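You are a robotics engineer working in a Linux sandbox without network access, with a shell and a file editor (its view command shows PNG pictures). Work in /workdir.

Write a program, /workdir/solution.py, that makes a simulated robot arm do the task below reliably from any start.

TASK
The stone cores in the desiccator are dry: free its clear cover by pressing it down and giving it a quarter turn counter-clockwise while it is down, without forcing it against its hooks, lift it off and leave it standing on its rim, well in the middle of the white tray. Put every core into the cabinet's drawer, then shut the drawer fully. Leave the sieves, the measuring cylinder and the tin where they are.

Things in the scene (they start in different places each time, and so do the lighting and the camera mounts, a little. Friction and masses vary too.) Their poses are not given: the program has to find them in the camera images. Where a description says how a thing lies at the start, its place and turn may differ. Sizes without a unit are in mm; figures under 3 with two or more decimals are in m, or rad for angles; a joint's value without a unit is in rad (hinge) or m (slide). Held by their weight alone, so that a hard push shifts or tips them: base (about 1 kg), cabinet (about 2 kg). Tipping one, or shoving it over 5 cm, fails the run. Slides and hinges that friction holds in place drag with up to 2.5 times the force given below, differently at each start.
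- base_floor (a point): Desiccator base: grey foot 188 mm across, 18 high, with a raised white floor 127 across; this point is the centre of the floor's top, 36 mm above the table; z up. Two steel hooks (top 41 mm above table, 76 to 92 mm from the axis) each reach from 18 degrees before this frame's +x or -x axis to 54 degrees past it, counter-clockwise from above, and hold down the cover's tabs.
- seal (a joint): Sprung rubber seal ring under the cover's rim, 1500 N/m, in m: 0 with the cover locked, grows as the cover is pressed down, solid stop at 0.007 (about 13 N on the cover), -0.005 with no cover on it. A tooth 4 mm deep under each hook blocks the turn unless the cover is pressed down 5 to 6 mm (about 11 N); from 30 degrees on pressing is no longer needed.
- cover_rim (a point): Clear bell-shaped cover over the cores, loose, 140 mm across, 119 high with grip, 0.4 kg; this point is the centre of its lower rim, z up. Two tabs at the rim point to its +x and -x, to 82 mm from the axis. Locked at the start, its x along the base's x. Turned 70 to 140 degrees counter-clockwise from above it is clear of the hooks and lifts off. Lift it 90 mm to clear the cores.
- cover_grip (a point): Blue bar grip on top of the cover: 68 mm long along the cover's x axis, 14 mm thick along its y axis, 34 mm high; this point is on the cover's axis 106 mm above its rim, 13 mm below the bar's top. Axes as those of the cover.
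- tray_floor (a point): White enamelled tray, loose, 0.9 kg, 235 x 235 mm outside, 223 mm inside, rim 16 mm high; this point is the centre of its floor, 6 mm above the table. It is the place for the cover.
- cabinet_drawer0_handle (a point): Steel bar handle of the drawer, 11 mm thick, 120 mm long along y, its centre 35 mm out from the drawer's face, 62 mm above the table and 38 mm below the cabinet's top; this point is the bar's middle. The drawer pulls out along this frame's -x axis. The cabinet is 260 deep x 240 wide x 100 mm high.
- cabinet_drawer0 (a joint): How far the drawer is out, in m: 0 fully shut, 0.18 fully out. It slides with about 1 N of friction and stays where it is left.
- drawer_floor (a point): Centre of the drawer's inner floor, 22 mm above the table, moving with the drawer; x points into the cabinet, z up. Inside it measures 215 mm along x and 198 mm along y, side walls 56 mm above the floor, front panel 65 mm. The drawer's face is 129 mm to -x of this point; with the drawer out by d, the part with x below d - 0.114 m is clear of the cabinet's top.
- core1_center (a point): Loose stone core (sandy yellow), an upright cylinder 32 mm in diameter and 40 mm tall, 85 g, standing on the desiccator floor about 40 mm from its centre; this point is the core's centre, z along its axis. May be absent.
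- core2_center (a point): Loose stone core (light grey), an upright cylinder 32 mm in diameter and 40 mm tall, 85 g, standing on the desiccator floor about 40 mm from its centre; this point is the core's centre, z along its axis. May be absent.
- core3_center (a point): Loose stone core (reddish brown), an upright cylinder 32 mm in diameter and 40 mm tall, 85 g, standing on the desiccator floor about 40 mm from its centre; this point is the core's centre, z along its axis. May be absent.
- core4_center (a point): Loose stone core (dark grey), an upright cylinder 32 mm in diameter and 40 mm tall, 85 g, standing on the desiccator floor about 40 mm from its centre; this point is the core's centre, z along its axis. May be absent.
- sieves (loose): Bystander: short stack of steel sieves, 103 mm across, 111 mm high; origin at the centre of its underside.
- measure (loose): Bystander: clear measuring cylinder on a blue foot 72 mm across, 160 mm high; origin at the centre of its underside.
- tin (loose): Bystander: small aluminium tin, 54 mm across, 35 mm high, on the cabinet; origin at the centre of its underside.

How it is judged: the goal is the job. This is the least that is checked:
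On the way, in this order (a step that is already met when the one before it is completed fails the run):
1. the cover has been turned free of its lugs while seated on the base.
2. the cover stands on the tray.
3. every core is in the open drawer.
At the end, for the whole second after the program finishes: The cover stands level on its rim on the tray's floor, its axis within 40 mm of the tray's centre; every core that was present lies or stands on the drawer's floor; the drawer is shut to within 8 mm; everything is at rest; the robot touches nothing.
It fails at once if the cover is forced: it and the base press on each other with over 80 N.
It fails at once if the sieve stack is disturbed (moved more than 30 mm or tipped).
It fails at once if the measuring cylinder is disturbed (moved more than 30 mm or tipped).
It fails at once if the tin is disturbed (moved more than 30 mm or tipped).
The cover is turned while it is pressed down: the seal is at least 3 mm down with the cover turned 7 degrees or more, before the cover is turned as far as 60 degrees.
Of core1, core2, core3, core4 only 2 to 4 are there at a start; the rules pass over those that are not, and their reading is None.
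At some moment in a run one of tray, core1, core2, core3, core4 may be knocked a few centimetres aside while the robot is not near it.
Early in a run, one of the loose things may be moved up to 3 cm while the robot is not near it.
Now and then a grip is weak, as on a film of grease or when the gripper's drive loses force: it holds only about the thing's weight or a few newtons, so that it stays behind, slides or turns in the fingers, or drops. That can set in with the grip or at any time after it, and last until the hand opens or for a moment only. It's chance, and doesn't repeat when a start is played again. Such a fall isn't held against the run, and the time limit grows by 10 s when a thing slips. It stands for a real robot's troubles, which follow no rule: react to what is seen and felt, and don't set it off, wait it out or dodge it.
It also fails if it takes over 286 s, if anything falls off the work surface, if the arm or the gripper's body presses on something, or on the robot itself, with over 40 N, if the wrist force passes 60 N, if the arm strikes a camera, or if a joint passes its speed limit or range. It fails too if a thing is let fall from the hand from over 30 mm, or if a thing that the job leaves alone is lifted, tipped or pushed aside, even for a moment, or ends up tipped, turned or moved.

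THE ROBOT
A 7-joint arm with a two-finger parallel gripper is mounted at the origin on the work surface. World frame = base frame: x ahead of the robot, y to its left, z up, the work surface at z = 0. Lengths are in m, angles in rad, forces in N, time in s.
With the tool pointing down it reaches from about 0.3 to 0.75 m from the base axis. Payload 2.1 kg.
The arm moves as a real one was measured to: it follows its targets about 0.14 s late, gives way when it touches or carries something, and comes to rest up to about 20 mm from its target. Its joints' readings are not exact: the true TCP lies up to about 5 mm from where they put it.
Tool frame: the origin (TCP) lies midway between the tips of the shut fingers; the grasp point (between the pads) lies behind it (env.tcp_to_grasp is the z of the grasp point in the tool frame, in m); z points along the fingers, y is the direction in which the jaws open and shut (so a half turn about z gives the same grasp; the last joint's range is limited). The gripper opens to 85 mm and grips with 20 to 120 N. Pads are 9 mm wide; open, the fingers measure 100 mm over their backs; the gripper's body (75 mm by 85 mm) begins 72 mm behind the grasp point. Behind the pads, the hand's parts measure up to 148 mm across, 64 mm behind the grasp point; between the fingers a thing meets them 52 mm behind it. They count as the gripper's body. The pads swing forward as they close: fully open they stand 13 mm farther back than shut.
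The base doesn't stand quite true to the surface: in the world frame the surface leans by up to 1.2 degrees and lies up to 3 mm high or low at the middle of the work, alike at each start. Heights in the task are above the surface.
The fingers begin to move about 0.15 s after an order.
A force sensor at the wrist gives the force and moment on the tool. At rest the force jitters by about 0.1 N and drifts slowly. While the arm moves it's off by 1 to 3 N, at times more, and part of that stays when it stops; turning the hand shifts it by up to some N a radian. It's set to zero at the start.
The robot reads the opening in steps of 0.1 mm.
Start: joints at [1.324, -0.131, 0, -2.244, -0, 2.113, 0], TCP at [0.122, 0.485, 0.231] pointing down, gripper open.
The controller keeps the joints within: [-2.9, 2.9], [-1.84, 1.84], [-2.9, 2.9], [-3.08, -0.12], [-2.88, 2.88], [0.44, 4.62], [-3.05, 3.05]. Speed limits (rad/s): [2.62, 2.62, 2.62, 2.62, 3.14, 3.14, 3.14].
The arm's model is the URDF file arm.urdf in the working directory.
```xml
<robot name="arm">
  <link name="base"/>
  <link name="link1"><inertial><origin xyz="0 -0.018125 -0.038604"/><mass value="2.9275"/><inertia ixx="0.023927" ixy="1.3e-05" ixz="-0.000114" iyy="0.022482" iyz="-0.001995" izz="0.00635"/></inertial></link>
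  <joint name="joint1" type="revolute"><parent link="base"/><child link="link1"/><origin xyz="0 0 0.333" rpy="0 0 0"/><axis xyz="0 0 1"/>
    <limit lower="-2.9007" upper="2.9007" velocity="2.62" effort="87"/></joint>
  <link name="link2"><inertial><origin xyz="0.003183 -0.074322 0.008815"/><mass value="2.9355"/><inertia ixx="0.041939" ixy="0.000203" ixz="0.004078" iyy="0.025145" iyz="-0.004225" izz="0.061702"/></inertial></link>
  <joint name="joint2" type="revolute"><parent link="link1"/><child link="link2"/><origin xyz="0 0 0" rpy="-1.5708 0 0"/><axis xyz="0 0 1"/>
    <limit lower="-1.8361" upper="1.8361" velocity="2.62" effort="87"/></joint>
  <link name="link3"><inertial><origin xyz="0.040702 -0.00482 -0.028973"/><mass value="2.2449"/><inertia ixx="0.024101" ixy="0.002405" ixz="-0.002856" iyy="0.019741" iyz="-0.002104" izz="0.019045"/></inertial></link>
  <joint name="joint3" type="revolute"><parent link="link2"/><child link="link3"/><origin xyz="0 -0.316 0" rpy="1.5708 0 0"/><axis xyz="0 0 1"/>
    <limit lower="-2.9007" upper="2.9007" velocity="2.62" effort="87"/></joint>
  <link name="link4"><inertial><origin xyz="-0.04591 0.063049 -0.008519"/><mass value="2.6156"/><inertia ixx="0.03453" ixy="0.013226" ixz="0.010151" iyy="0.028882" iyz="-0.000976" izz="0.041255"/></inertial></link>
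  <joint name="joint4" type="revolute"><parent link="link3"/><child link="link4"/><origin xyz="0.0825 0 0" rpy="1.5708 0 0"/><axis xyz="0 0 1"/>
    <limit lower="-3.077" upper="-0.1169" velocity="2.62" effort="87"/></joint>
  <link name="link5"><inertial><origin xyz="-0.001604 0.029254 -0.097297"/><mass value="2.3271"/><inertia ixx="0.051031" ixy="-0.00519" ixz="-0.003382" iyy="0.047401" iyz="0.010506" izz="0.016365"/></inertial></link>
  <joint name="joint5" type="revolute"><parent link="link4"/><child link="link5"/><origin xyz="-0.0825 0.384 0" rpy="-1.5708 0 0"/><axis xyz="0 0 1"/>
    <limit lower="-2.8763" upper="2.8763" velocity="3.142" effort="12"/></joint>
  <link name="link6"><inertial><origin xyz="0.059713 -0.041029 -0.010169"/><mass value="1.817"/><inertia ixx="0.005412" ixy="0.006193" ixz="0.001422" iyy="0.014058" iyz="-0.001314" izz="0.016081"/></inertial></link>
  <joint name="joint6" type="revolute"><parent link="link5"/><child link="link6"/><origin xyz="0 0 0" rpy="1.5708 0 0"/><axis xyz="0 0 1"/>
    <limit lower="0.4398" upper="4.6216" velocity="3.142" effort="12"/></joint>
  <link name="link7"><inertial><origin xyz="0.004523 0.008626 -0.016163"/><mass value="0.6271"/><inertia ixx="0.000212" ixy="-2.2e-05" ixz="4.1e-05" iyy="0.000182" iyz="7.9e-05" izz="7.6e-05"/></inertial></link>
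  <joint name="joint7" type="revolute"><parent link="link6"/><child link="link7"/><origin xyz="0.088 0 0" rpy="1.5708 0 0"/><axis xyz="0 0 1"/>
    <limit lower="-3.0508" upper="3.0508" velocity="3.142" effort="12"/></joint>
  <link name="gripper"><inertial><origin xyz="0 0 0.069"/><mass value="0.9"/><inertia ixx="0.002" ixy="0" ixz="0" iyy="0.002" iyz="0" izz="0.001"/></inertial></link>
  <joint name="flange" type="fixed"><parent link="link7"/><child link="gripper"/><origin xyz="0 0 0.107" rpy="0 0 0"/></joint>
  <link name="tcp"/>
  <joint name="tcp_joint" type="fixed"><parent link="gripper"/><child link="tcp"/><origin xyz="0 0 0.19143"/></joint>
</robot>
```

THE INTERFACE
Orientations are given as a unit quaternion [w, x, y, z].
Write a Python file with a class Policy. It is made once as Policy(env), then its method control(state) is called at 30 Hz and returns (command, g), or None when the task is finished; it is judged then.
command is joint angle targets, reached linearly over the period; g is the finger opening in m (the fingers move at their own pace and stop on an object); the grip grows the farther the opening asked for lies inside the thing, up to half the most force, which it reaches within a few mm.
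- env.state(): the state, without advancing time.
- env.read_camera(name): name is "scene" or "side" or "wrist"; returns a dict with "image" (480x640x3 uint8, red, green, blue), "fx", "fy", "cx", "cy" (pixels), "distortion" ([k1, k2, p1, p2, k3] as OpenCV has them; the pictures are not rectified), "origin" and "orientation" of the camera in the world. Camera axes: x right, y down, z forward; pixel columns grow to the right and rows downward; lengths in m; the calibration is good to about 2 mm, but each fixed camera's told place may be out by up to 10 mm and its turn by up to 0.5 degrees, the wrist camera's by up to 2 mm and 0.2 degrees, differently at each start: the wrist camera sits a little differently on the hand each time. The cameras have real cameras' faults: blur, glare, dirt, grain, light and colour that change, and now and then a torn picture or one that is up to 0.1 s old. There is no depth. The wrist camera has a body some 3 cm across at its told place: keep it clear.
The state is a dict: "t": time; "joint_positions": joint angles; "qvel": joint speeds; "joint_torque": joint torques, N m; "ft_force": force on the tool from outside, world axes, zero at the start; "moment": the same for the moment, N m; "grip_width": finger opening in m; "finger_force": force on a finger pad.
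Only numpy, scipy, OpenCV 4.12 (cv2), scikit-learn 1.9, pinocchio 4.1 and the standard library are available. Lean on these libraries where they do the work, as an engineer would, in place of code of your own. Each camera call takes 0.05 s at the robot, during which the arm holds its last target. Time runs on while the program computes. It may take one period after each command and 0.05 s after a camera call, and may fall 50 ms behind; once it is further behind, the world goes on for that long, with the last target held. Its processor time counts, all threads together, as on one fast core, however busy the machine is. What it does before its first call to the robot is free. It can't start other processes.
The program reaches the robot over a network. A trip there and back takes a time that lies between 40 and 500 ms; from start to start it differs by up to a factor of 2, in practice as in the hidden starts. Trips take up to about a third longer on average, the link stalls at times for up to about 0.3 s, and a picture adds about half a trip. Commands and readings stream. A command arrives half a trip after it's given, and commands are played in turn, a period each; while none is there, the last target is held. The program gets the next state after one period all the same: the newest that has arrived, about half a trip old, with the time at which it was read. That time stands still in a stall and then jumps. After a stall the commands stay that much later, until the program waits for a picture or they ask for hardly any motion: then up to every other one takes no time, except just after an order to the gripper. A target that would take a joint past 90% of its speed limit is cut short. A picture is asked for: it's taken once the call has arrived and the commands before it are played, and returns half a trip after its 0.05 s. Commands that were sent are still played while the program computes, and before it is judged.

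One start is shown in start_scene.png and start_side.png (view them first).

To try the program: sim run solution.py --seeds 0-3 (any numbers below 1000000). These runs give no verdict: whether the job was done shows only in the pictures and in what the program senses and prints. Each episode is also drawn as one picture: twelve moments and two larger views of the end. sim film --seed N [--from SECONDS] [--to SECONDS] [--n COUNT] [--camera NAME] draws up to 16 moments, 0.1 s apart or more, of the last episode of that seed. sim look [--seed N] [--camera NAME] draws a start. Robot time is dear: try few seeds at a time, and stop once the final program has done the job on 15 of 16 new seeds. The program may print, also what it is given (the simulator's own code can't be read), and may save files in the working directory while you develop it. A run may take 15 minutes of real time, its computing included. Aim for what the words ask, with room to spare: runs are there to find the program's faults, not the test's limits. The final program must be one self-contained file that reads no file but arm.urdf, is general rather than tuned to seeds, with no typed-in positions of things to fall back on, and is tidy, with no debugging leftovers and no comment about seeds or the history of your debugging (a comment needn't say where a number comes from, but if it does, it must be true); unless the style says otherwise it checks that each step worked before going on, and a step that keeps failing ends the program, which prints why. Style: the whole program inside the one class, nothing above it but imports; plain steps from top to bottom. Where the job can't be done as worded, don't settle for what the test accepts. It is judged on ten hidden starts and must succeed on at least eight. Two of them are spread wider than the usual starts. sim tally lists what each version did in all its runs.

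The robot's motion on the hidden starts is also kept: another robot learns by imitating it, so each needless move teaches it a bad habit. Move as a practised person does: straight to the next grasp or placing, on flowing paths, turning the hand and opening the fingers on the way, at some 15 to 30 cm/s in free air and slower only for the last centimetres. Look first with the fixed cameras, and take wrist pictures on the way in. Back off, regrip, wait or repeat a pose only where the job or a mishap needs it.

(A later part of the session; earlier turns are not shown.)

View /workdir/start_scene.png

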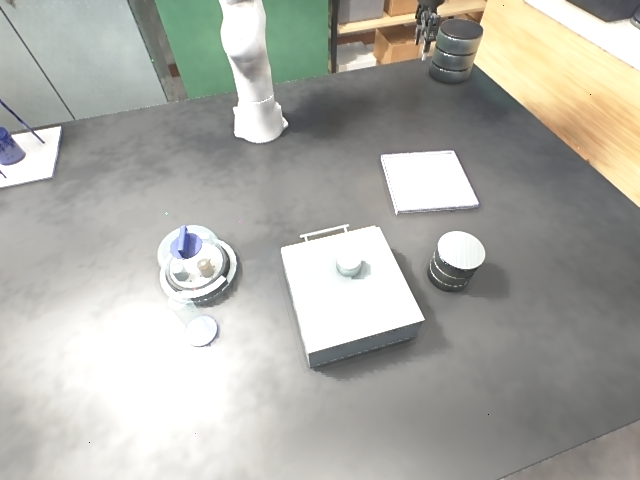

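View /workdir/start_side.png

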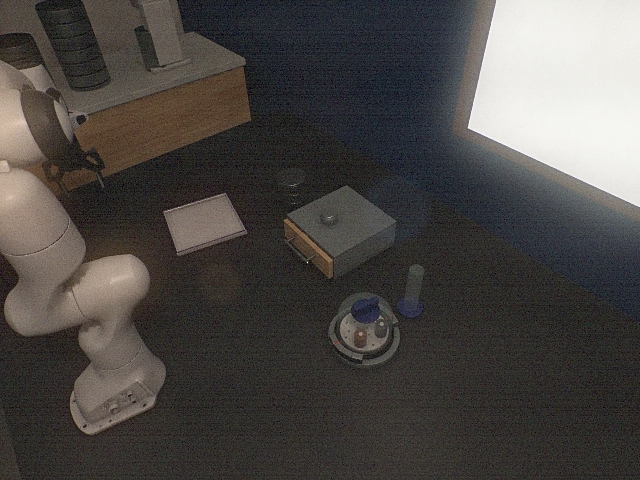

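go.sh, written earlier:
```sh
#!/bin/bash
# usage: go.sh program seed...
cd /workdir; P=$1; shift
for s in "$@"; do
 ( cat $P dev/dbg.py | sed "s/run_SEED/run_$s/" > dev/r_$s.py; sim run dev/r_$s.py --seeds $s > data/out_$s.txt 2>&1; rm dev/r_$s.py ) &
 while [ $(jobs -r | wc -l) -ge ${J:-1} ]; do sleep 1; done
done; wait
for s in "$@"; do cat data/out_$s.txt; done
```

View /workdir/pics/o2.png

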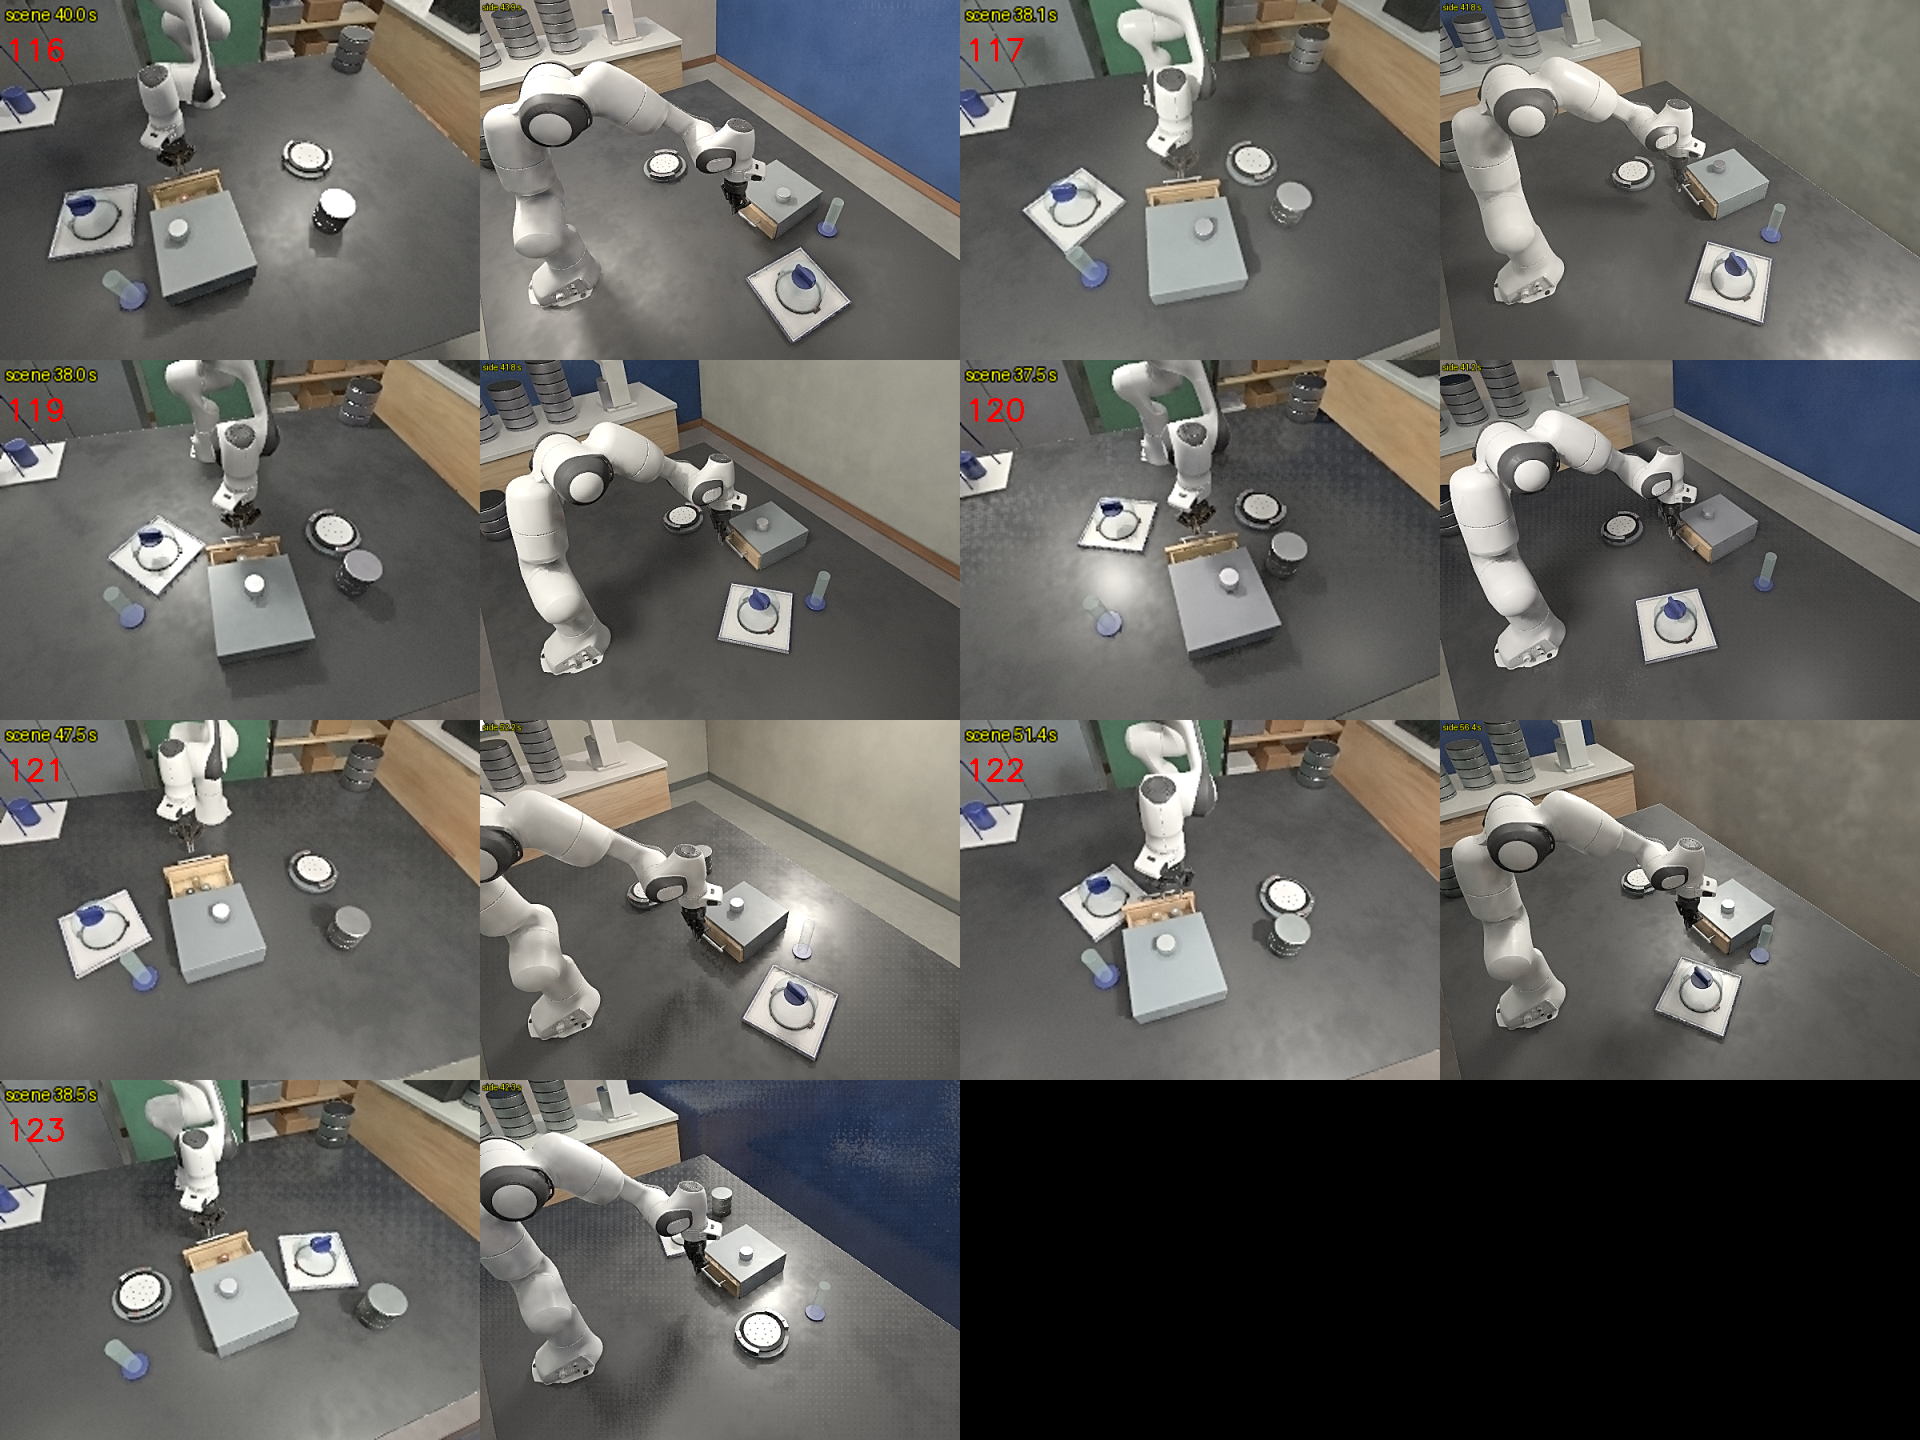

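View /workdir/pics/look_5.png

View /workdir/pics/look_6.png

```bash
cd /workdir; sed -n 520,1020p solution.py; ls dev; cat dev/go.sh; ls data | wc -l
```

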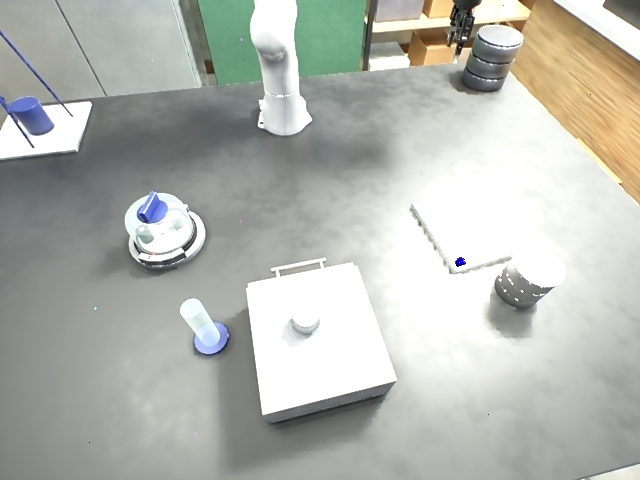

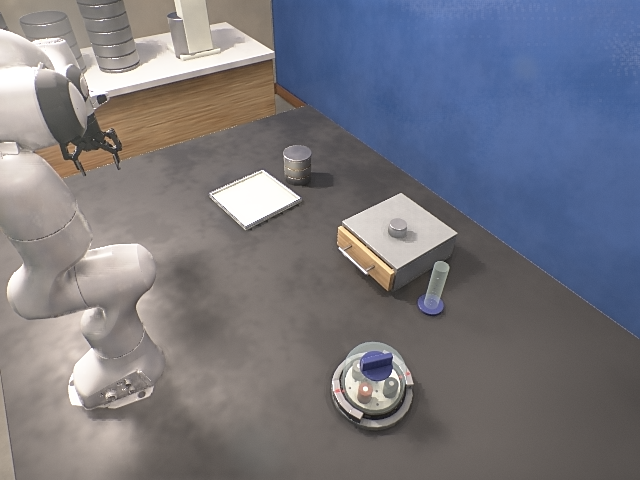

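```text
    def loose_cores(self, view, drawer_too=False):
        """(Rating, pose) of the missing cores in a wrist view, strays first. The fixed cameras have half the say."""
        views = [view] + self.count_cores()

        def rating(poses):
            doubt = sum(0.1 * (np.linalg.norm(poses[:, :2] - miss[:2], axis=1) < 0.015) for miss in self.misses)
            return np.dot([0.5, 0.25, 0.25], [self.likeness(each, poses) for each in views]) - doubt

        poses = self.resting_poses(self.goal, 0.3, drawer_too)
        pixels = self.project(view, poses[:, :3])
        poses = poses[((pixels > 15) & (pixels < (625, 300))).all(1)]
        scores = self.likeness_in_parts(view, poses)

        found = []
        for _ in range(10):
            near = np.linalg.norm((poses - poses[scores.argmax()])[:, :2], axis=1) < 0.02
            found.append(self.polished(poses[near][np.argsort(-scores[near])[:40]], rating))
            scores[near] = 0
        found += [self.polished(np.array([core]), rating) for core in self.standing]
        kept = []
        for score, core in sorted(found, key=lambda item: -item[0]):
            others = self.stowed + [other for _, other in kept]
            if score > 0.3 and all(np.linalg.norm(core[:2] - other[:2]) > 0.029 for other in others):
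                kept.append((score, core))
        certain = [core for score, core in kept if score > 0.5 and not self.in_drawer(core)]
        self.counts.append(min(len(self.stowed) + len(certain), 4))

        def clear_stray(score, core):
            return score > 0.44 and all(np.linalg.norm((core - other)[:2]) > 0.015 for other in self.standing)

        return sorted(kept[:max(self.missing(), 1)], key=lambda item: not clear_stray(*item))

    def resting_poses(self, centre, reach, drawer_too=False):
        """A coarse grid of the ways a core can rest: on the table around centre, on the desiccator, in the drawer."""
        flat, any_tilt = [(0, 1), (90, 10)], [(0, 1), (25, 7), (55, 12), (90, 10)]
        table = self.core_poses(centre, reach, 0.0045, 0.018, flat)
        x, y = self.relative(self.shut, table).T
        free = (np.linalg.norm(table[:, :2] - self.base[:2], axis=1) > 0.1) & ((x < 0.02 - self.out) | (abs(y) > 0.118))
        free &= (x < -0.015 - self.out) | (abs(y) > 0.07)
        for thing, radius in ((self.sieves, 0.065), (self.measure, 0.06), (self.cover, 0.09)):
            free &= np.linalg.norm(table[:, :2] - thing[:2], axis=1) > radius
        poses = np.vstack([table[free], self.core_poses(self.base, 0.092, 0.004, 0.053, any_tilt)])
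        if drawer_too:
            drawer = self.core_poses(self.shut, 0.12, 0.004, self.DRAWER_FLOOR + 0.018, flat)
            poses = np.vstack([poses, drawer[self.in_drawer(drawer)]])
        return poses

    @staticmethod
    def core_poses(centre, reach, step, z, tilts):
        """Poses on a disc around centre. Tilts are pairs of degrees from upright and number of directions."""
        grid = np.mgrid[-reach:reach:step, -reach:reach:step].reshape(2, -1).T
        grid = grid[np.linalg.norm(grid, axis=1) < reach] + centre[:2]
        turns = [(tilt, (180 if tilt == 90 else 360) * k / count) for tilt, count in tilts for k in range(count)]
        axes = Rotation.from_euler("yz", turns, degrees=True).apply([0, 0, 1])
        return np.c_[np.repeat(grid, len(axes), 0), np.full(len(grid) * len(axes), z), np.tile(axes, (len(grid), 1))]

    def polished(self, poses, rating):
        """The best rating and pose that a shrinking random search finds. Only on the desiccator can a core lean."""
        may_lean, lying = np.linalg.norm(poses[0, :2] - self.base[:2]) < 0.095, poses[0, 5] < 0.5
        spread = np.array([0.002, 0.002, 0.002 * may_lean, *[0.15 * (may_lean or lying)] * 2, 0.15 * may_lean])
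        random = np.random.default_rng(0)
        for scale in (1, 0.7, 0.5, 0.3):
            poses = np.vstack([poses, np.resize(poses, (200, 6)) + scale * spread * random.normal(size=(200, 6))])
            poses[:, 2] = np.minimum(poses[:, 2], 0.058)
            poses[:, 3:] /= np.linalg.norm(poses[:, 3:], axis=1, keepdims=True)
            scores = rating(poses)
            poses = poses[np.argsort(-scores)[:20]]
        return scores.max(), poses[0]

    def likeness_in_parts(self, view, poses):
        return np.concatenate([self.likeness(view, part) for part in np.array_split(poses, len(poses) // 8000 + 1)])

    def likeness(self, view, poses):
        """From 0 to 1 for each pose: contrast round a core's outline, even colour inside it, a dot on its end."""
        ray = view["eye"] - poses[:, :3]
        ray /= np.linalg.norm(ray, axis=1, keepdims=True)
        across, facing = np.cross(poses[:, 3:], ray), (poses[:, 3:] * ray).sum(1, keepdims=True)
        sin, cos = np.float32(np.linalg.norm(across, axis=1, keepdims=True) + 1e-9), np.float32(abs(facing))
        across *= np.sign(facing) / sin
        middle, right, up = (np.complex64(self.project(view, poses[:, :3] + 1e-3 * step) @ [[1], [1j]])
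                             for step in (0, across, np.cross(ray, across)))

        def colour(points):  # complex mm from the centre, the nearer end upwards
            pixels = middle + points.real * (right - middle) + points.imag * (up - middle)
            return self.sample(view["colour"], pixels.view(np.float32).reshape(*pixels.shape, 2))

        def difference(a, b):
            return np.sqrt(cv2.transform((a - b) ** 2, np.ones((1, 3))))

        def evidence(contrast, unevenness):
            return contrast ** 2 / (contrast ** 2 + (0.2 + 2.5 * unevenness) ** 2)

        half = np.complex64(np.exp(1j * self.angles(35, 145, 27.5)))
        ring = np.complex64(np.exp(1j * self.angles(0, 315, 45)))
        end, arc = 20j * sin, 16 * (half.real + 1j * cos * half.imag)
        side = 16 + 1j * (20 * sin + 6 * cos) * np.float32([-0.75, -0.25, 0.25, 0.75])
        normal = cos * half.real + 1j * half.imag
        normal, sideways = normal / abs(normal), np.ones_like(side)
        outline = np.hstack([end + arc, side, -end - arc, -side, end - arc])
        outward = 2.3 * np.hstack([normal, sideways, -normal, -sideways, -normal])

        cap = colour(end + 11 * (ring.real + 1j * cos * ring.imag))
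        wall = [colour(k * end - (arc - 0.2 * arc.real)[:, ::2]) for k in (-0.66, -0.22, 0.22, 0.6)]
        uneven_cap = difference(cap, cap.mean(1, keepdims=True)).mean(1, keepdims=True)
        uneven_wall = np.hstack([difference(row, sum(wall) / 4) for row in wall]).mean(1, keepdims=True)
        edges = evidence(difference(colour(outline - outward), colour(outline + outward)),
                         uneven_cap * cos ** 2 + uneven_wall * sin ** 2)
        score = np.maximum(np.exp(np.log(edges + 0.1).mean(1)) - 0.1, 0)
        dot = evidence(np.maximum(colour(end)[..., 0] - cap[..., 0], 0).min(1), uneven_cap[:, 0])
        return 0.75 * score + 0.25 * dot * np.sqrt(score)

    # ---------------------------------------------------------------- moves

    def move(self, *legs, blend=0.6, until=None, opening=None):
        """Runs through (pose, speed) legs with rounded corners. Returns whether until() cut the move short.

        The fingers go to opening on the way, once they are high enough to be free.
        """
        poses = np.array([self.goal] + [pose for pose, _ in legs])
        steps = np.diff(poses, axis=0)
        lengths = np.maximum(np.linalg.norm(steps[:, :3], axis=1), 0.14 * abs(steps[:, 3]))
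        times = np.r_[0, np.cumsum(lengths / [speed for _, speed in legs] + 1e-3)]
        window = np.hanning(round(blend / self.DT) + 1)
        ticks = np.arange(-blend, times[-1] + blend + self.DT, self.DT)
        path = np.array([np.convolve(np.interp(ticks, times, p), window / window.sum(), "valid") for p in poses.T]).T
        for pose in path[2:]:
            step, self.goal = pose - self.goal, pose
            if opening and pose[2] > 0.1:
                self.opening = opening
            yield
            if until and until():
                while np.linalg.norm(step[:3]) > 0.0013:
                    step = step * (1 - 0.0013 / np.linalg.norm(step[:3]))
                    self.goal = self.goal + step
                    yield
                return True
        return False

    def route(self, target, radius=0.06, hang=0.01):
        """The pending lead-in, then the flattest arc to target that clears whatever stands high enough to be hit."""
        legs, self.lead_in = self.lead_in, []
        start = legs[-1][0] if legs else self.goal
        u = np.linspace(0, 1, 13)[1:, None]
        line = start + u * (target - start)
        across = np.array([target[1] - start[1], start[0] - target[0], 0, 0])
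        x, y, r, top = np.array(self.obstacles() + [(0, 0, 0.33 - radius, 1)]).T

        def gaps(path):
            return np.hypot(path[:, :1] - x, path[:, 1:2] - y) - r - radius

        allowed = np.minimum(gaps(np.array([start, target])).min(0), 0.01)

        def cost(path):
            inside = np.maximum(allowed - gaps(path), 0) * (path[:, 2:3] - hang < top + 0.015)
            return 20 * inside.max() + np.linalg.norm(np.diff(np.vstack([start, path])[:, :2], axis=0), axis=1).sum()

        path = min((line + 4 * u * (1 - u) * bow * across for bow in np.linspace(-0.4, 0.4, 33)), key=cost)
        return legs + [(pose, self.FAST) for pose in path]

    def obstacles(self, out=0.03):
        """Upright discs (x, y, radius, top) that cover what the hand must not hit, with the drawer so far out."""
        around_tin = self.shifted(self.cabinet, x=0.13)
        discs = [(self.sieves, 0.052, 0.111), (self.measure, 0.025, 0.16), (around_tin, 0.1, 0.135)]
        for y in np.linspace(-0.1, 0.1, 9):
            discs += [(self.shifted(self.cabinet, x=x, y=y), 0.02, 0.1) for x in np.arange(0.02, 0.24, 0.025)]
            discs += [(self.shifted(self.cabinet, x=-x, y=y), 0.012, 0.087) for x in np.linspace(0, out + 0.005, 8)]
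        discs += [(self.shifted(self.cabinet, x=-0.04 - out, y=y), 0.02, 0.068) for y in np.linspace(-0.05, 0.05, 5)]
        return [(pose[0], pose[1], radius, top) for pose, radius, top in discs]

    def facing(self, pose, room=0.0):
        """The same grasp, half turns apart, nearest to the hand's yaw that leaves the last joint room to turn."""
        yaws = pose[3] + np.pi * np.arange(-3, 4)
        joint = np.arctan2(pose[1], pose[0]) - yaws
        yaws = yaws[(joint < 2.9) & (joint - room > -2.9)]
        return np.r_[pose[:3], yaws[abs(yaws - self.goal[3]).argmin()]]

    def descend(self, pose, final):
        """Goes down to pose, the final stretch straight and slowly, and stops short on anything in the way."""
        legs, self.lead_in, self.tare = self.lead_in, [], self.state["ft_force"]
        legs += [(self.shifted(pose, z=final), self.STEADY), (self.shifted(pose, z=final / 3), 0.12), (pose, self.SLOW)]
        blocked = yield from self.move(*legs, blend=0.4, until=lambda: self.force()[2] > 8)
        if blocked:
            yield from self.move((self.at_height(self.goal, self.hand()[2] + 0.002), self.SLOW), blend=0.2)
        return blocked

    def grip(self, narrowest, widest):
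        """Closes the fingers. Returns whether they hold something of that width firmly."""
        self.opening, forces = 0.0, []
        while len(forces) < 45 and self.state["grip_width"] > 0.002:
            if self.state["finger_force"] > 8 and self.state["grip_width"] < widest + 0.004:
                break
            forces.append(self.state["ft_force"])
            self.tracking = len(forces) < 6
            yield
        self.tare, self.tracking = np.median(forces[-6:] or [self.tare], axis=0), False
        yield from self.wait(0.07)
        return self.holds(narrowest, widest)

    def holds(self, narrowest, widest):
        return narrowest < self.state["grip_width"] < widest and self.state["finger_force"] > 30

    def release(self, opening, meanwhile=None):
        """Takes the load off the fingers and opens them. The time they need can be used for a look."""
        self.opening, self.tracking = opening, False
        start, end = self.goal, np.r_[self.hand()[:3], self.goal[3]]
        for share in (0.25, 0.5, 0.75, 1):
            self.goal = start + share * (end - start)
            self.push, self.trim = 0.55 * self.push, 0.55 * self.trim
            yield
        if meanwhile:
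            meanwhile()
        for _ in range(60):
            if self.state["grip_width"] > opening - 0.008 and self.state["finger_force"] < 8:
                self.push, self.tracking = np.zeros(3), True
                return
            yield
        raise RuntimeError("the fingers do not open")

    def wait(self, seconds):
        for _ in range(round(seconds / self.DT)):
            yield

    # ---------------------------------------------------------------- the arm

    def set_up_arm(self):
        self.surface = pin.SE3(pin.exp3(np.array(self.SURFACE_LEAN)), np.array([0, 0, self.SURFACE_HEIGHT]))
        self.model = pin.buildModelFromUrdf("arm.urdf")
        self.model.jointPlacements[1] = self.surface.inverse() * self.model.jointPlacements[1]
        self.data = self.model.createData()
        self.tcp_frame, self.flange_frame = self.model.getFrameId("tcp"), self.model.getFrameId("gripper")

    def take_over_arm(self):
        self.joints = self.state["joint_positions"].copy()
        self.joint_speeds, self.slip = np.zeros(7), np.zeros(7)
        self.goal, self.lean, self.opening = self.hand(), np.zeros(3), self.state["grip_width"]
        self.push, self.trim, self.tare = np.zeros(3), np.zeros(3), np.zeros(3)
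        self.trail, self.tracking, self.lead_in = [self.goal[:3]] * 12, True, []

    def servo(self):
        """Joint targets that make the soft arm follow self.goal and push with self.push."""
        position = self.goal[:3] + np.cross(self.lean, [0, 0, self.DISC_ABOVE_RIM + self.TCP_ABOVE_DISC])
        axes = pin.exp3(self.lean) @ pin.rpy.rpyToMatrix(np.pi, 0, self.goal[3])
        joints, used = self.joints.copy(), [0, 1, 3, 4, 5, 6]
        for _ in range(2):
            tool = self.tool(joints)
            error = np.r_[position - tool.translation, pin.log3(axes @ tool.rotation.T)]
            joints[used] += np.linalg.lstsq(self.jacobian(joints, self.tcp_frame)[:, used], error, rcond=0.01)[0]
        step = joints - self.joints
        speeds = step / self.DT
        accelerations = np.clip((speeds - self.joint_speeds) / self.DT, -4, 4)
        self.joints, self.joint_speeds = joints, speeds
        self.slip += (np.sign(step) - self.slip) * np.minimum(abs(step) / 0.002, 0.5)

        # Readings come late, so the error is taken to the nearest point of the recent path.
        self.trail = self.trail[1:] + [position]
        if self.tracking:
            trail = np.array(self.trail) - self.hand()[:3]
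            a, d = trail[:-1], np.diff(trail, axis=0)
            errors = a + d * np.clip(-(a * d).sum(1) / ((d * d).sum(1) + 1e-12), 0, 1)[:, None]
            error = np.clip(errors[np.linalg.norm(errors, axis=1).argmin()], -0.004, 0.004)
            self.trim = np.clip(0.99 * self.trim + 1500 * self.DT * error, -4, 4)

        flange = self.jacobian(joints, self.flange_frame)
        stiffness = np.diag(self.JOINT_STIFFNESS) + flange.T * self.FLANGE_STIFFNESS @ flange
        damping = np.diag(self.JOINT_DAMPING) + flange.T * self.FLANGE_DAMPING @ flange
        torque = pin.crba(self.model, self.data, joints) @ accelerations + damping @ speeds
        torque += self.slip * self.JOINT_FRICTION + flange[2] * self.UNMODELLED_WEIGHT
        torque += self.jacobian(joints, self.tcp_frame)[:3].T @ (self.push + self.trim)
        targets = joints + np.linalg.solve(stiffness, torque)
        return np.clip(targets, self.model.lowerPositionLimit + 0.03, self.model.upperPositionLimit - 0.03)

    def tool(self, joints):
        pin.framesForwardKinematics(self.model, self.data, joints)
        return self.data.oMf[self.tcp_frame].copy()

    def jacobian(self, joints, frame):
        return pin.computeFrameJacobian(self.model, self.data, joints, frame, pin.LOCAL_WORLD_ALIGNED)

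    def hand(self):
        """The measured pose of the TCP."""
        joints = self.state["joint_positions"]
        tool = self.tool(joints)
        rough = joints[0] - joints[6]
        yaw = np.arctan2(tool.rotation[1, 0], tool.rotation[0, 0])
        return np.r_[tool.translation, rough + (yaw - rough + np.pi) % (2 * np.pi) - np.pi]

    def force(self):
        return self.state["ft_force"] - self.tare

    def sideways_force(self, pose):
        """The fingertips' push along the pose's x axis, up to an offset. The moment reads steadier than the force."""
        return (self.state["moment"][:2] @ [-np.sin(pose[3]), np.cos(pose[3])]) / 0.18

    # ---------------------------------------------------------------- geometry

    @staticmethod
    def angles(first, last, step):
        return np.radians(np.arange(first, last + step / 2, step))

    @staticmethod
    def shifted(pose, x=0.0, y=0.0, z=0.0, yaw=0.0):
        c, s = np.cos(pose[3]), np.sin(pose[3])
        return pose + np.array([c * x - s * y, s * x + c * y, z, yaw])

    @staticmethod
    def at_height(pose, z):
        return np.r_[pose[:2], z, pose[3]]

    @staticmethod
    def relative(pose, points):
        c, s = np.cos(pose[3]), np.sin(pose[3])
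        return (points[..., :2] - pose[:2]) @ np.array([[c, -s], [s, c]])

    @staticmethod
    def placed(shape, pose):
        """A shape's points and outward normals at a pose, which may end in two more angles of tilt."""
        tilt = np.r_[pose[4:], 0, 0, 0][:3]
        axes = pin.exp3(tilt) @ pin.exp3(np.array([0, 0, pose[3]], float))
        return shape[:, :3] @ axes.T + pose[:3], shape[:, 3:5] @ axes[:, :2].T

    # ---------------------------------------------------------------- shapes: rows of x, y, z, normal x, normal y, kind

    def set_up_shapes(self):
        self.disc_shape = self.circle(0.0356, 0, self.BLUE, 32)
        self.cover_shape = np.r_[self.disc_shape, self.box(-0.034, 0.034, 0.0066, 0.028, self.ANY, 12, 3)]
        self.base_shape = np.r_[self.circle(0.093, 0.018, self.ANY, 32),
                                self.circle(0.063, self.BASE_FLOOR, self.BRIGHT, 32)]
        self.desiccator_shape = np.r_[self.circle(0.0356, self.DISC_WHEN_LOCKED, self.BLUE, 24), self.base_shape[::2]]
        hook = np.r_[self.moved(self.line((0.077, -0.0146), (0.091, -0.0146), 0.041, self.ANY, 6), yaw=np.radians(-9)),
                     self.moved(self.line((0.091, 0.0146), (0.077, 0.0146), 0.041, self.ANY, 6), yaw=np.radians(45)),
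                     self.box(0.079, 0.0885, 0.0032, 0.041, self.RED, 3, 2)]
        self.hook_shape = np.r_[hook, self.moved(hook, yaw=np.pi)]
        self.tray_shape = self.box(-0.115, 0.115, 0.115, 0.012, self.BRIGHT, 8, 8)
        self.cabinet_shape = self.box(0, 0.244, 0.119, 0.1, self.ANY, 10, 10)
        self.cabinet_front_shape = np.r_[self.line((0, 0.119), (0, -0.119), 0.1, self.ANY, 30),
                                         self.line((0, 0.119), (0.05, 0.119), 0.1, self.ANY, 6),
                                         self.line((0, -0.119), (0.05, -0.119), 0.1, self.ANY, 6)]
        post = self.box(0.008, 0.03, 0.004, 0.062, self.ANY, 3, 0)
        self.handle_shape = np.r_[self.box(-0.0055, 0.0055, 0.062, 0.062, self.ANY, 1, 16), self.moved(post, y=0.05),
                                  self.moved(post, y=-0.05), self.box(0.035, 0.049, 0.112, 0.087, self.ANY, 2, 12)]
        self.sieves_shape = self.circle(0.0515, 0.111, self.ANY, 24)
        self.measure_shape = self.circle(0.036, 0.005, self.BLUE, 24)

    @staticmethod
    def circle(radius, z, kind, count):
        angle = np.linspace(0, 2 * np.pi, count, endpoint=False)
        c, s = np.cos(angle), np.sin(angle)
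        return np.c_[radius * c, radius * s, np.full(count, z), c, s, np.full(count, kind)]

    @staticmethod
    def line(start, end, z, kind, count):
        """A straight edge with the inside on its left."""
        span = np.subtract(end, start)
        along = span / np.linalg.norm(span)
        points = start + np.outer((np.arange(count) + 0.5) / max(count, 1), span)
        return np.c_[points, np.tile([z, along[1], -along[0], kind], (count, 1))]

    def box(self, x0, x1, half_y, z, kind, count_x, count_y):
        corners = [(x0, -half_y), (x1, -half_y), (x1, half_y), (x0, half_y), (x0, -half_y)]
        return np.vstack([self.line(corners[i], corners[i + 1], z, kind, (count_x, count_y)[i % 2]) for i in range(4)])

    def moved(self, shape, y=0.0, yaw=0.0):
        points, normals = self.placed(shape, np.array([0, y, 0, yaw]))
        return np.c_[points, normals[:, :2], shape[:, 5]]

    # ---------------------------------------------------------------- vision

    def look(self, camera):
        self.view = self.prepare(self.env.read_camera(camera))
        self.state = self.env.state()
        return self.view

    def prepare(self, view):
        """Adds the picture as brightness, blueness and redness, and the camera's pose over the surface."""
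        rgb = np.sqrt(cv2.medianBlur(view["image"], 3).astype(np.float32) + 8)
        view["colour"] = cv2.transform(rgb, np.float32([[0.33, 0.34, 0.33], [-0.6, -0.6, 1.2], [0.7, -0.7, 0]]))
        view["axes"] = self.surface.rotation.T @ Rotation.from_quat(view["orientation"], scalar_first=True).as_matrix()
        view["eye"] = self.surface.actInv(np.asarray(view["origin"], float))
        return view

    @staticmethod
    def project(view, points):
        p = (points - view["eye"]) @ view["axes"]
        depth = np.maximum(p[..., 2], 0.01)
        x, y = p[..., 0] / depth, p[..., 1] / depth
        k1, k2, p1, p2, k3 = view["distortion"]
        r2 = np.minimum(x * x + y * y, 1.5)
        radial = 1 + r2 * (k1 + r2 * (k2 + r2 * k3))
        u = x * radial + 2 * p1 * x * y + p2 * (r2 + 2 * x * x)
        v = y * radial + 2 * p2 * x * y + p1 * (r2 + 2 * y * y)
        return np.stack([view["fx"] * u + view["cx"], view["fy"] * v + view["cy"]], -1)

    @staticmethod
    def sample(image, pixels):
        return cv2.remap(image, pixels.astype(np.float32), None, cv2.INTER_LINEAR, borderMode=cv2.BORDER_REPLICATE)

    def locate(self, name, shape, guess, reach, step, yaws, spread):
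        """Finds a shape near its guessed pose with the wrist camera, taking another picture after a bad one."""
        for least in (0.4, 0.33, 0.26):
            view = self.look("wrist")
            pose, score = self.search([view], shape, guess, reach, step, yaws)
            if score > least:
                return self.fit(view, shape, pose, spread)
        raise RuntimeError("the wrist camera does not find the " + name)

    def base_seen_in(self, view, spread):
        """Where a view puts the desiccator, or its known place if it is hidden."""
        base, score = self.search([view], self.base_shape, self.base, 0.02, 0.002)
        return self.fit(view, self.base_shape, base, spread) if score > 0.22 else self.base

    def search(self, views, shape, centre, reach, step, yaws=(0.0,), skip=()):
        """The best pose on a grid around centre, outside the (pose, radius) discs to skip, and its score up to 1."""
        total = 0
        for view in views:
            scores = self.scores(view, shape, centre, reach, step, yaws)
            if len(views) > 1:  # the cameras' calibrations disagree a little
                scores = np.array([(cv2.dilate(s, np.ones((3, 3))) + s) / 2 for s in scores])
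            total = total + scores / len(views)
        x, y = (centre[i] + step * (np.arange(n) - n // 2) for i, n in enumerate(total.shape[1:]))
        for pose, radius in skip:
            total[:, np.hypot(x[:, None] - pose[0], y - pose[1]) < radius] = 0
        k, i, j = np.unravel_index(total.argmax(), total.shape)
        return np.array([x[i], y[j], centre[2], yaws[k]]), total[k, i, j]

    def scores(self, view, shape, centre, reach, step, yaws):
        """For each yaw, x and y: how well the picture's edges, seen from above, line up with the shape's."""
        cells = np.ceil(np.broadcast_to(reach, 2) / step).astype(int)
        border = int(np.hypot(shape[:, 0], shape[:, 1]).max() / step) + 2
        lines = [centre[i] + step * np.arange(-n, n + 1) for i, n in enumerate(cells + border)]
        x, y = np.meshgrid(*lines, indexing="ij")
        pixels_per_step = step * view["fx"] / np.linalg.norm(view["eye"] - centre[:3])
        image = cv2.GaussianBlur(view["colour"], (0, 0), max(0.5 * pixels_per_step, 0.6))
        total = np.zeros((len(yaws), *(2 * cells + 1)), np.float32)
        for z in np.unique(shape[:, 2]):
            layer = shape[shape[:, 2] == z]
            plan = self.sample(image, self.project(view, np.dstack([x, y, np.full_like(x, centre[2] + z)])))
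            gx, gy = (np.array(cv2.split(cv2.Sobel(plan, -1, *order))) for order in ((0, 1), (1, 0)))
            power = gx * gx + gy * gy
            power += 6 * np.median(power[:, ::4, ::4], (1, 2), keepdims=True) + 0.5
            maps = {}
            for k, yaw in enumerate(yaws):
                points, normals = self.placed(layer, np.array([0, 0, 0, yaw]))
                corners = np.rint(points[:, :2] / step).astype(int) + border
                sectors = np.rint(np.arctan2(normals[:, 1], normals[:, 0]) * 12 / np.pi).astype(int)
                for (i, j), sector, kind in zip(corners, sectors, layer[:, 5].astype(int)):
                    key = sector % (12 if kind == self.ANY else 24), kind
                    if key not in maps:
                        c, s = np.float32([np.cos(sector * np.pi / 12), np.sin(sector * np.pi / 12)])
                        if kind == self.ANY:
                            maps[key] = (((c * gx + s * gy) ** 2).sum(0) / power.sum(0)) ** 2
                        else:
                            maps[key] = (np.minimum(c * gx[kind] + s * gy[kind], 0) ** 2 / power[kind]) ** 2
                    total[k] += maps[key][i:i + total.shape[1], j:j + total.shape[2]]
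        return total / len(shape)

    def fit(self, view, shape, pose, spread):
        """Snaps a shape to the picture's edges. Only the pose's leading entries change, each by about its spread."""
        prior = np.r_[pose, 0, 0]
        pose, free, spread = prior.copy(), len(spread), np.array(spread)
        rows, kind = np.arange(len(shape)), shape[:, 5].astype(int)
        for reach in (6, 4, 3, 2):
            points, normals = self.placed(shape, pose)
            pixels = self.project(view, points)
            along = self.project(view, points + 1e-3 * np.cross([0, 0, 1], normals)) - pixels
            along /= np.linalg.norm(along, axis=1, keepdims=True)
            outward = np.c_[-along[:, 1], along[:, 0]]

            # The strongest edge near each point, along its normal.
            offsets = np.arange(-reach - 1, reach + 1.1, 0.5)
            rays = pixels[:, None] + offsets[:, None] * outward[:, None]
            profile = sum(self.sample(view["colour"], rays + k * along[:, None]) for k in (-1.5, 0, 1.5)) / 3
            fall = profile[:, :-4] + profile[:, 1:-3] - profile[:, 3:-1] - profile[:, 4:]
            strength = np.dstack([fall, np.linalg.norm(fall, axis=2)])[rows, :, kind]
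            before, here, after, offsets = strength[:, :-2], strength[:, 1:-1], strength[:, 2:], offsets[3:-3]
            peaks = (here >= before) & (here > after) & (here > 0.35)
            best = (peaks * here * np.exp(-0.5 * (offsets / reach) ** 2)).argmax(1)
            before, here, after = before[rows, best], here[rows, best], after[rows, best]
            gap = offsets[best] + 0.25 * (after - before) / np.maximum(2 * here - before - after, 1e-6)
            weight = peaks.any(1) * np.clip(here / 1.5, 0, 1) * ((pixels > 3) & (pixels < (636, 476))).all(1)

            # A robust Gauss-Newton step towards those edges.
            slope = np.stack([((self.project(view, self.placed(shape, pose + d)[0]) - pixels) * outward).sum(1) / 1e-4
                              for d in 1e-4 * np.eye(6)[:free]], 1)
            change = np.zeros(free)
            for scale in reach / np.arange(1, 5):
                w = weight / (1 + ((gap - slope @ change) / scale) ** 2) ** 2
                change = np.linalg.solve(slope.T * w @ slope + np.diag(spread ** -2),
                                         slope.T @ (w * gap) + (prior - pose)[:free] / spread ** 2)
            pose[:free] += change
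        return pose[:4]
cap.py
cd.py
ce.py
cf.py
cg.py
ch.py
ch2.py
ci.py
cj.py
ck.py
cl.py
collect.py
cp.py
cp2.py
cq.py
dbg.py
drop.py
ends.py
go.sh
head.py
mis.py
mont.py
o.py
o2.py
o3.py
o4.py
p1.py
p2.py
p3.py
plot.py
probe.py
ratchet.py
show.py
sol_before_cores.py
stop.py
t.py
t1.py
tab.py
u.py
v1.py
vis.py
x1.py
x1show.py
x2.py
x3.py
x4.py
x5.py
x6.py
#!/bin/bash
# usage: go.sh program seed...
cd /workdir; P=$1; shift
for s in "$@"; do
 ( cat $P dev/dbg.py | sed "s/run_SEED/run_$s/" > dev/r_$s.py; sim run dev/r_$s.py --seeds $s > data/out_$s.txt 2>&1; rm dev/r_$s.py ) &
 while [ $(jobs -r | wc -l) -ge ${J:-1} ]; do sleep 1; done
done; wait
for s in "$@"; do cat data/out_$s.txt; done
126
```

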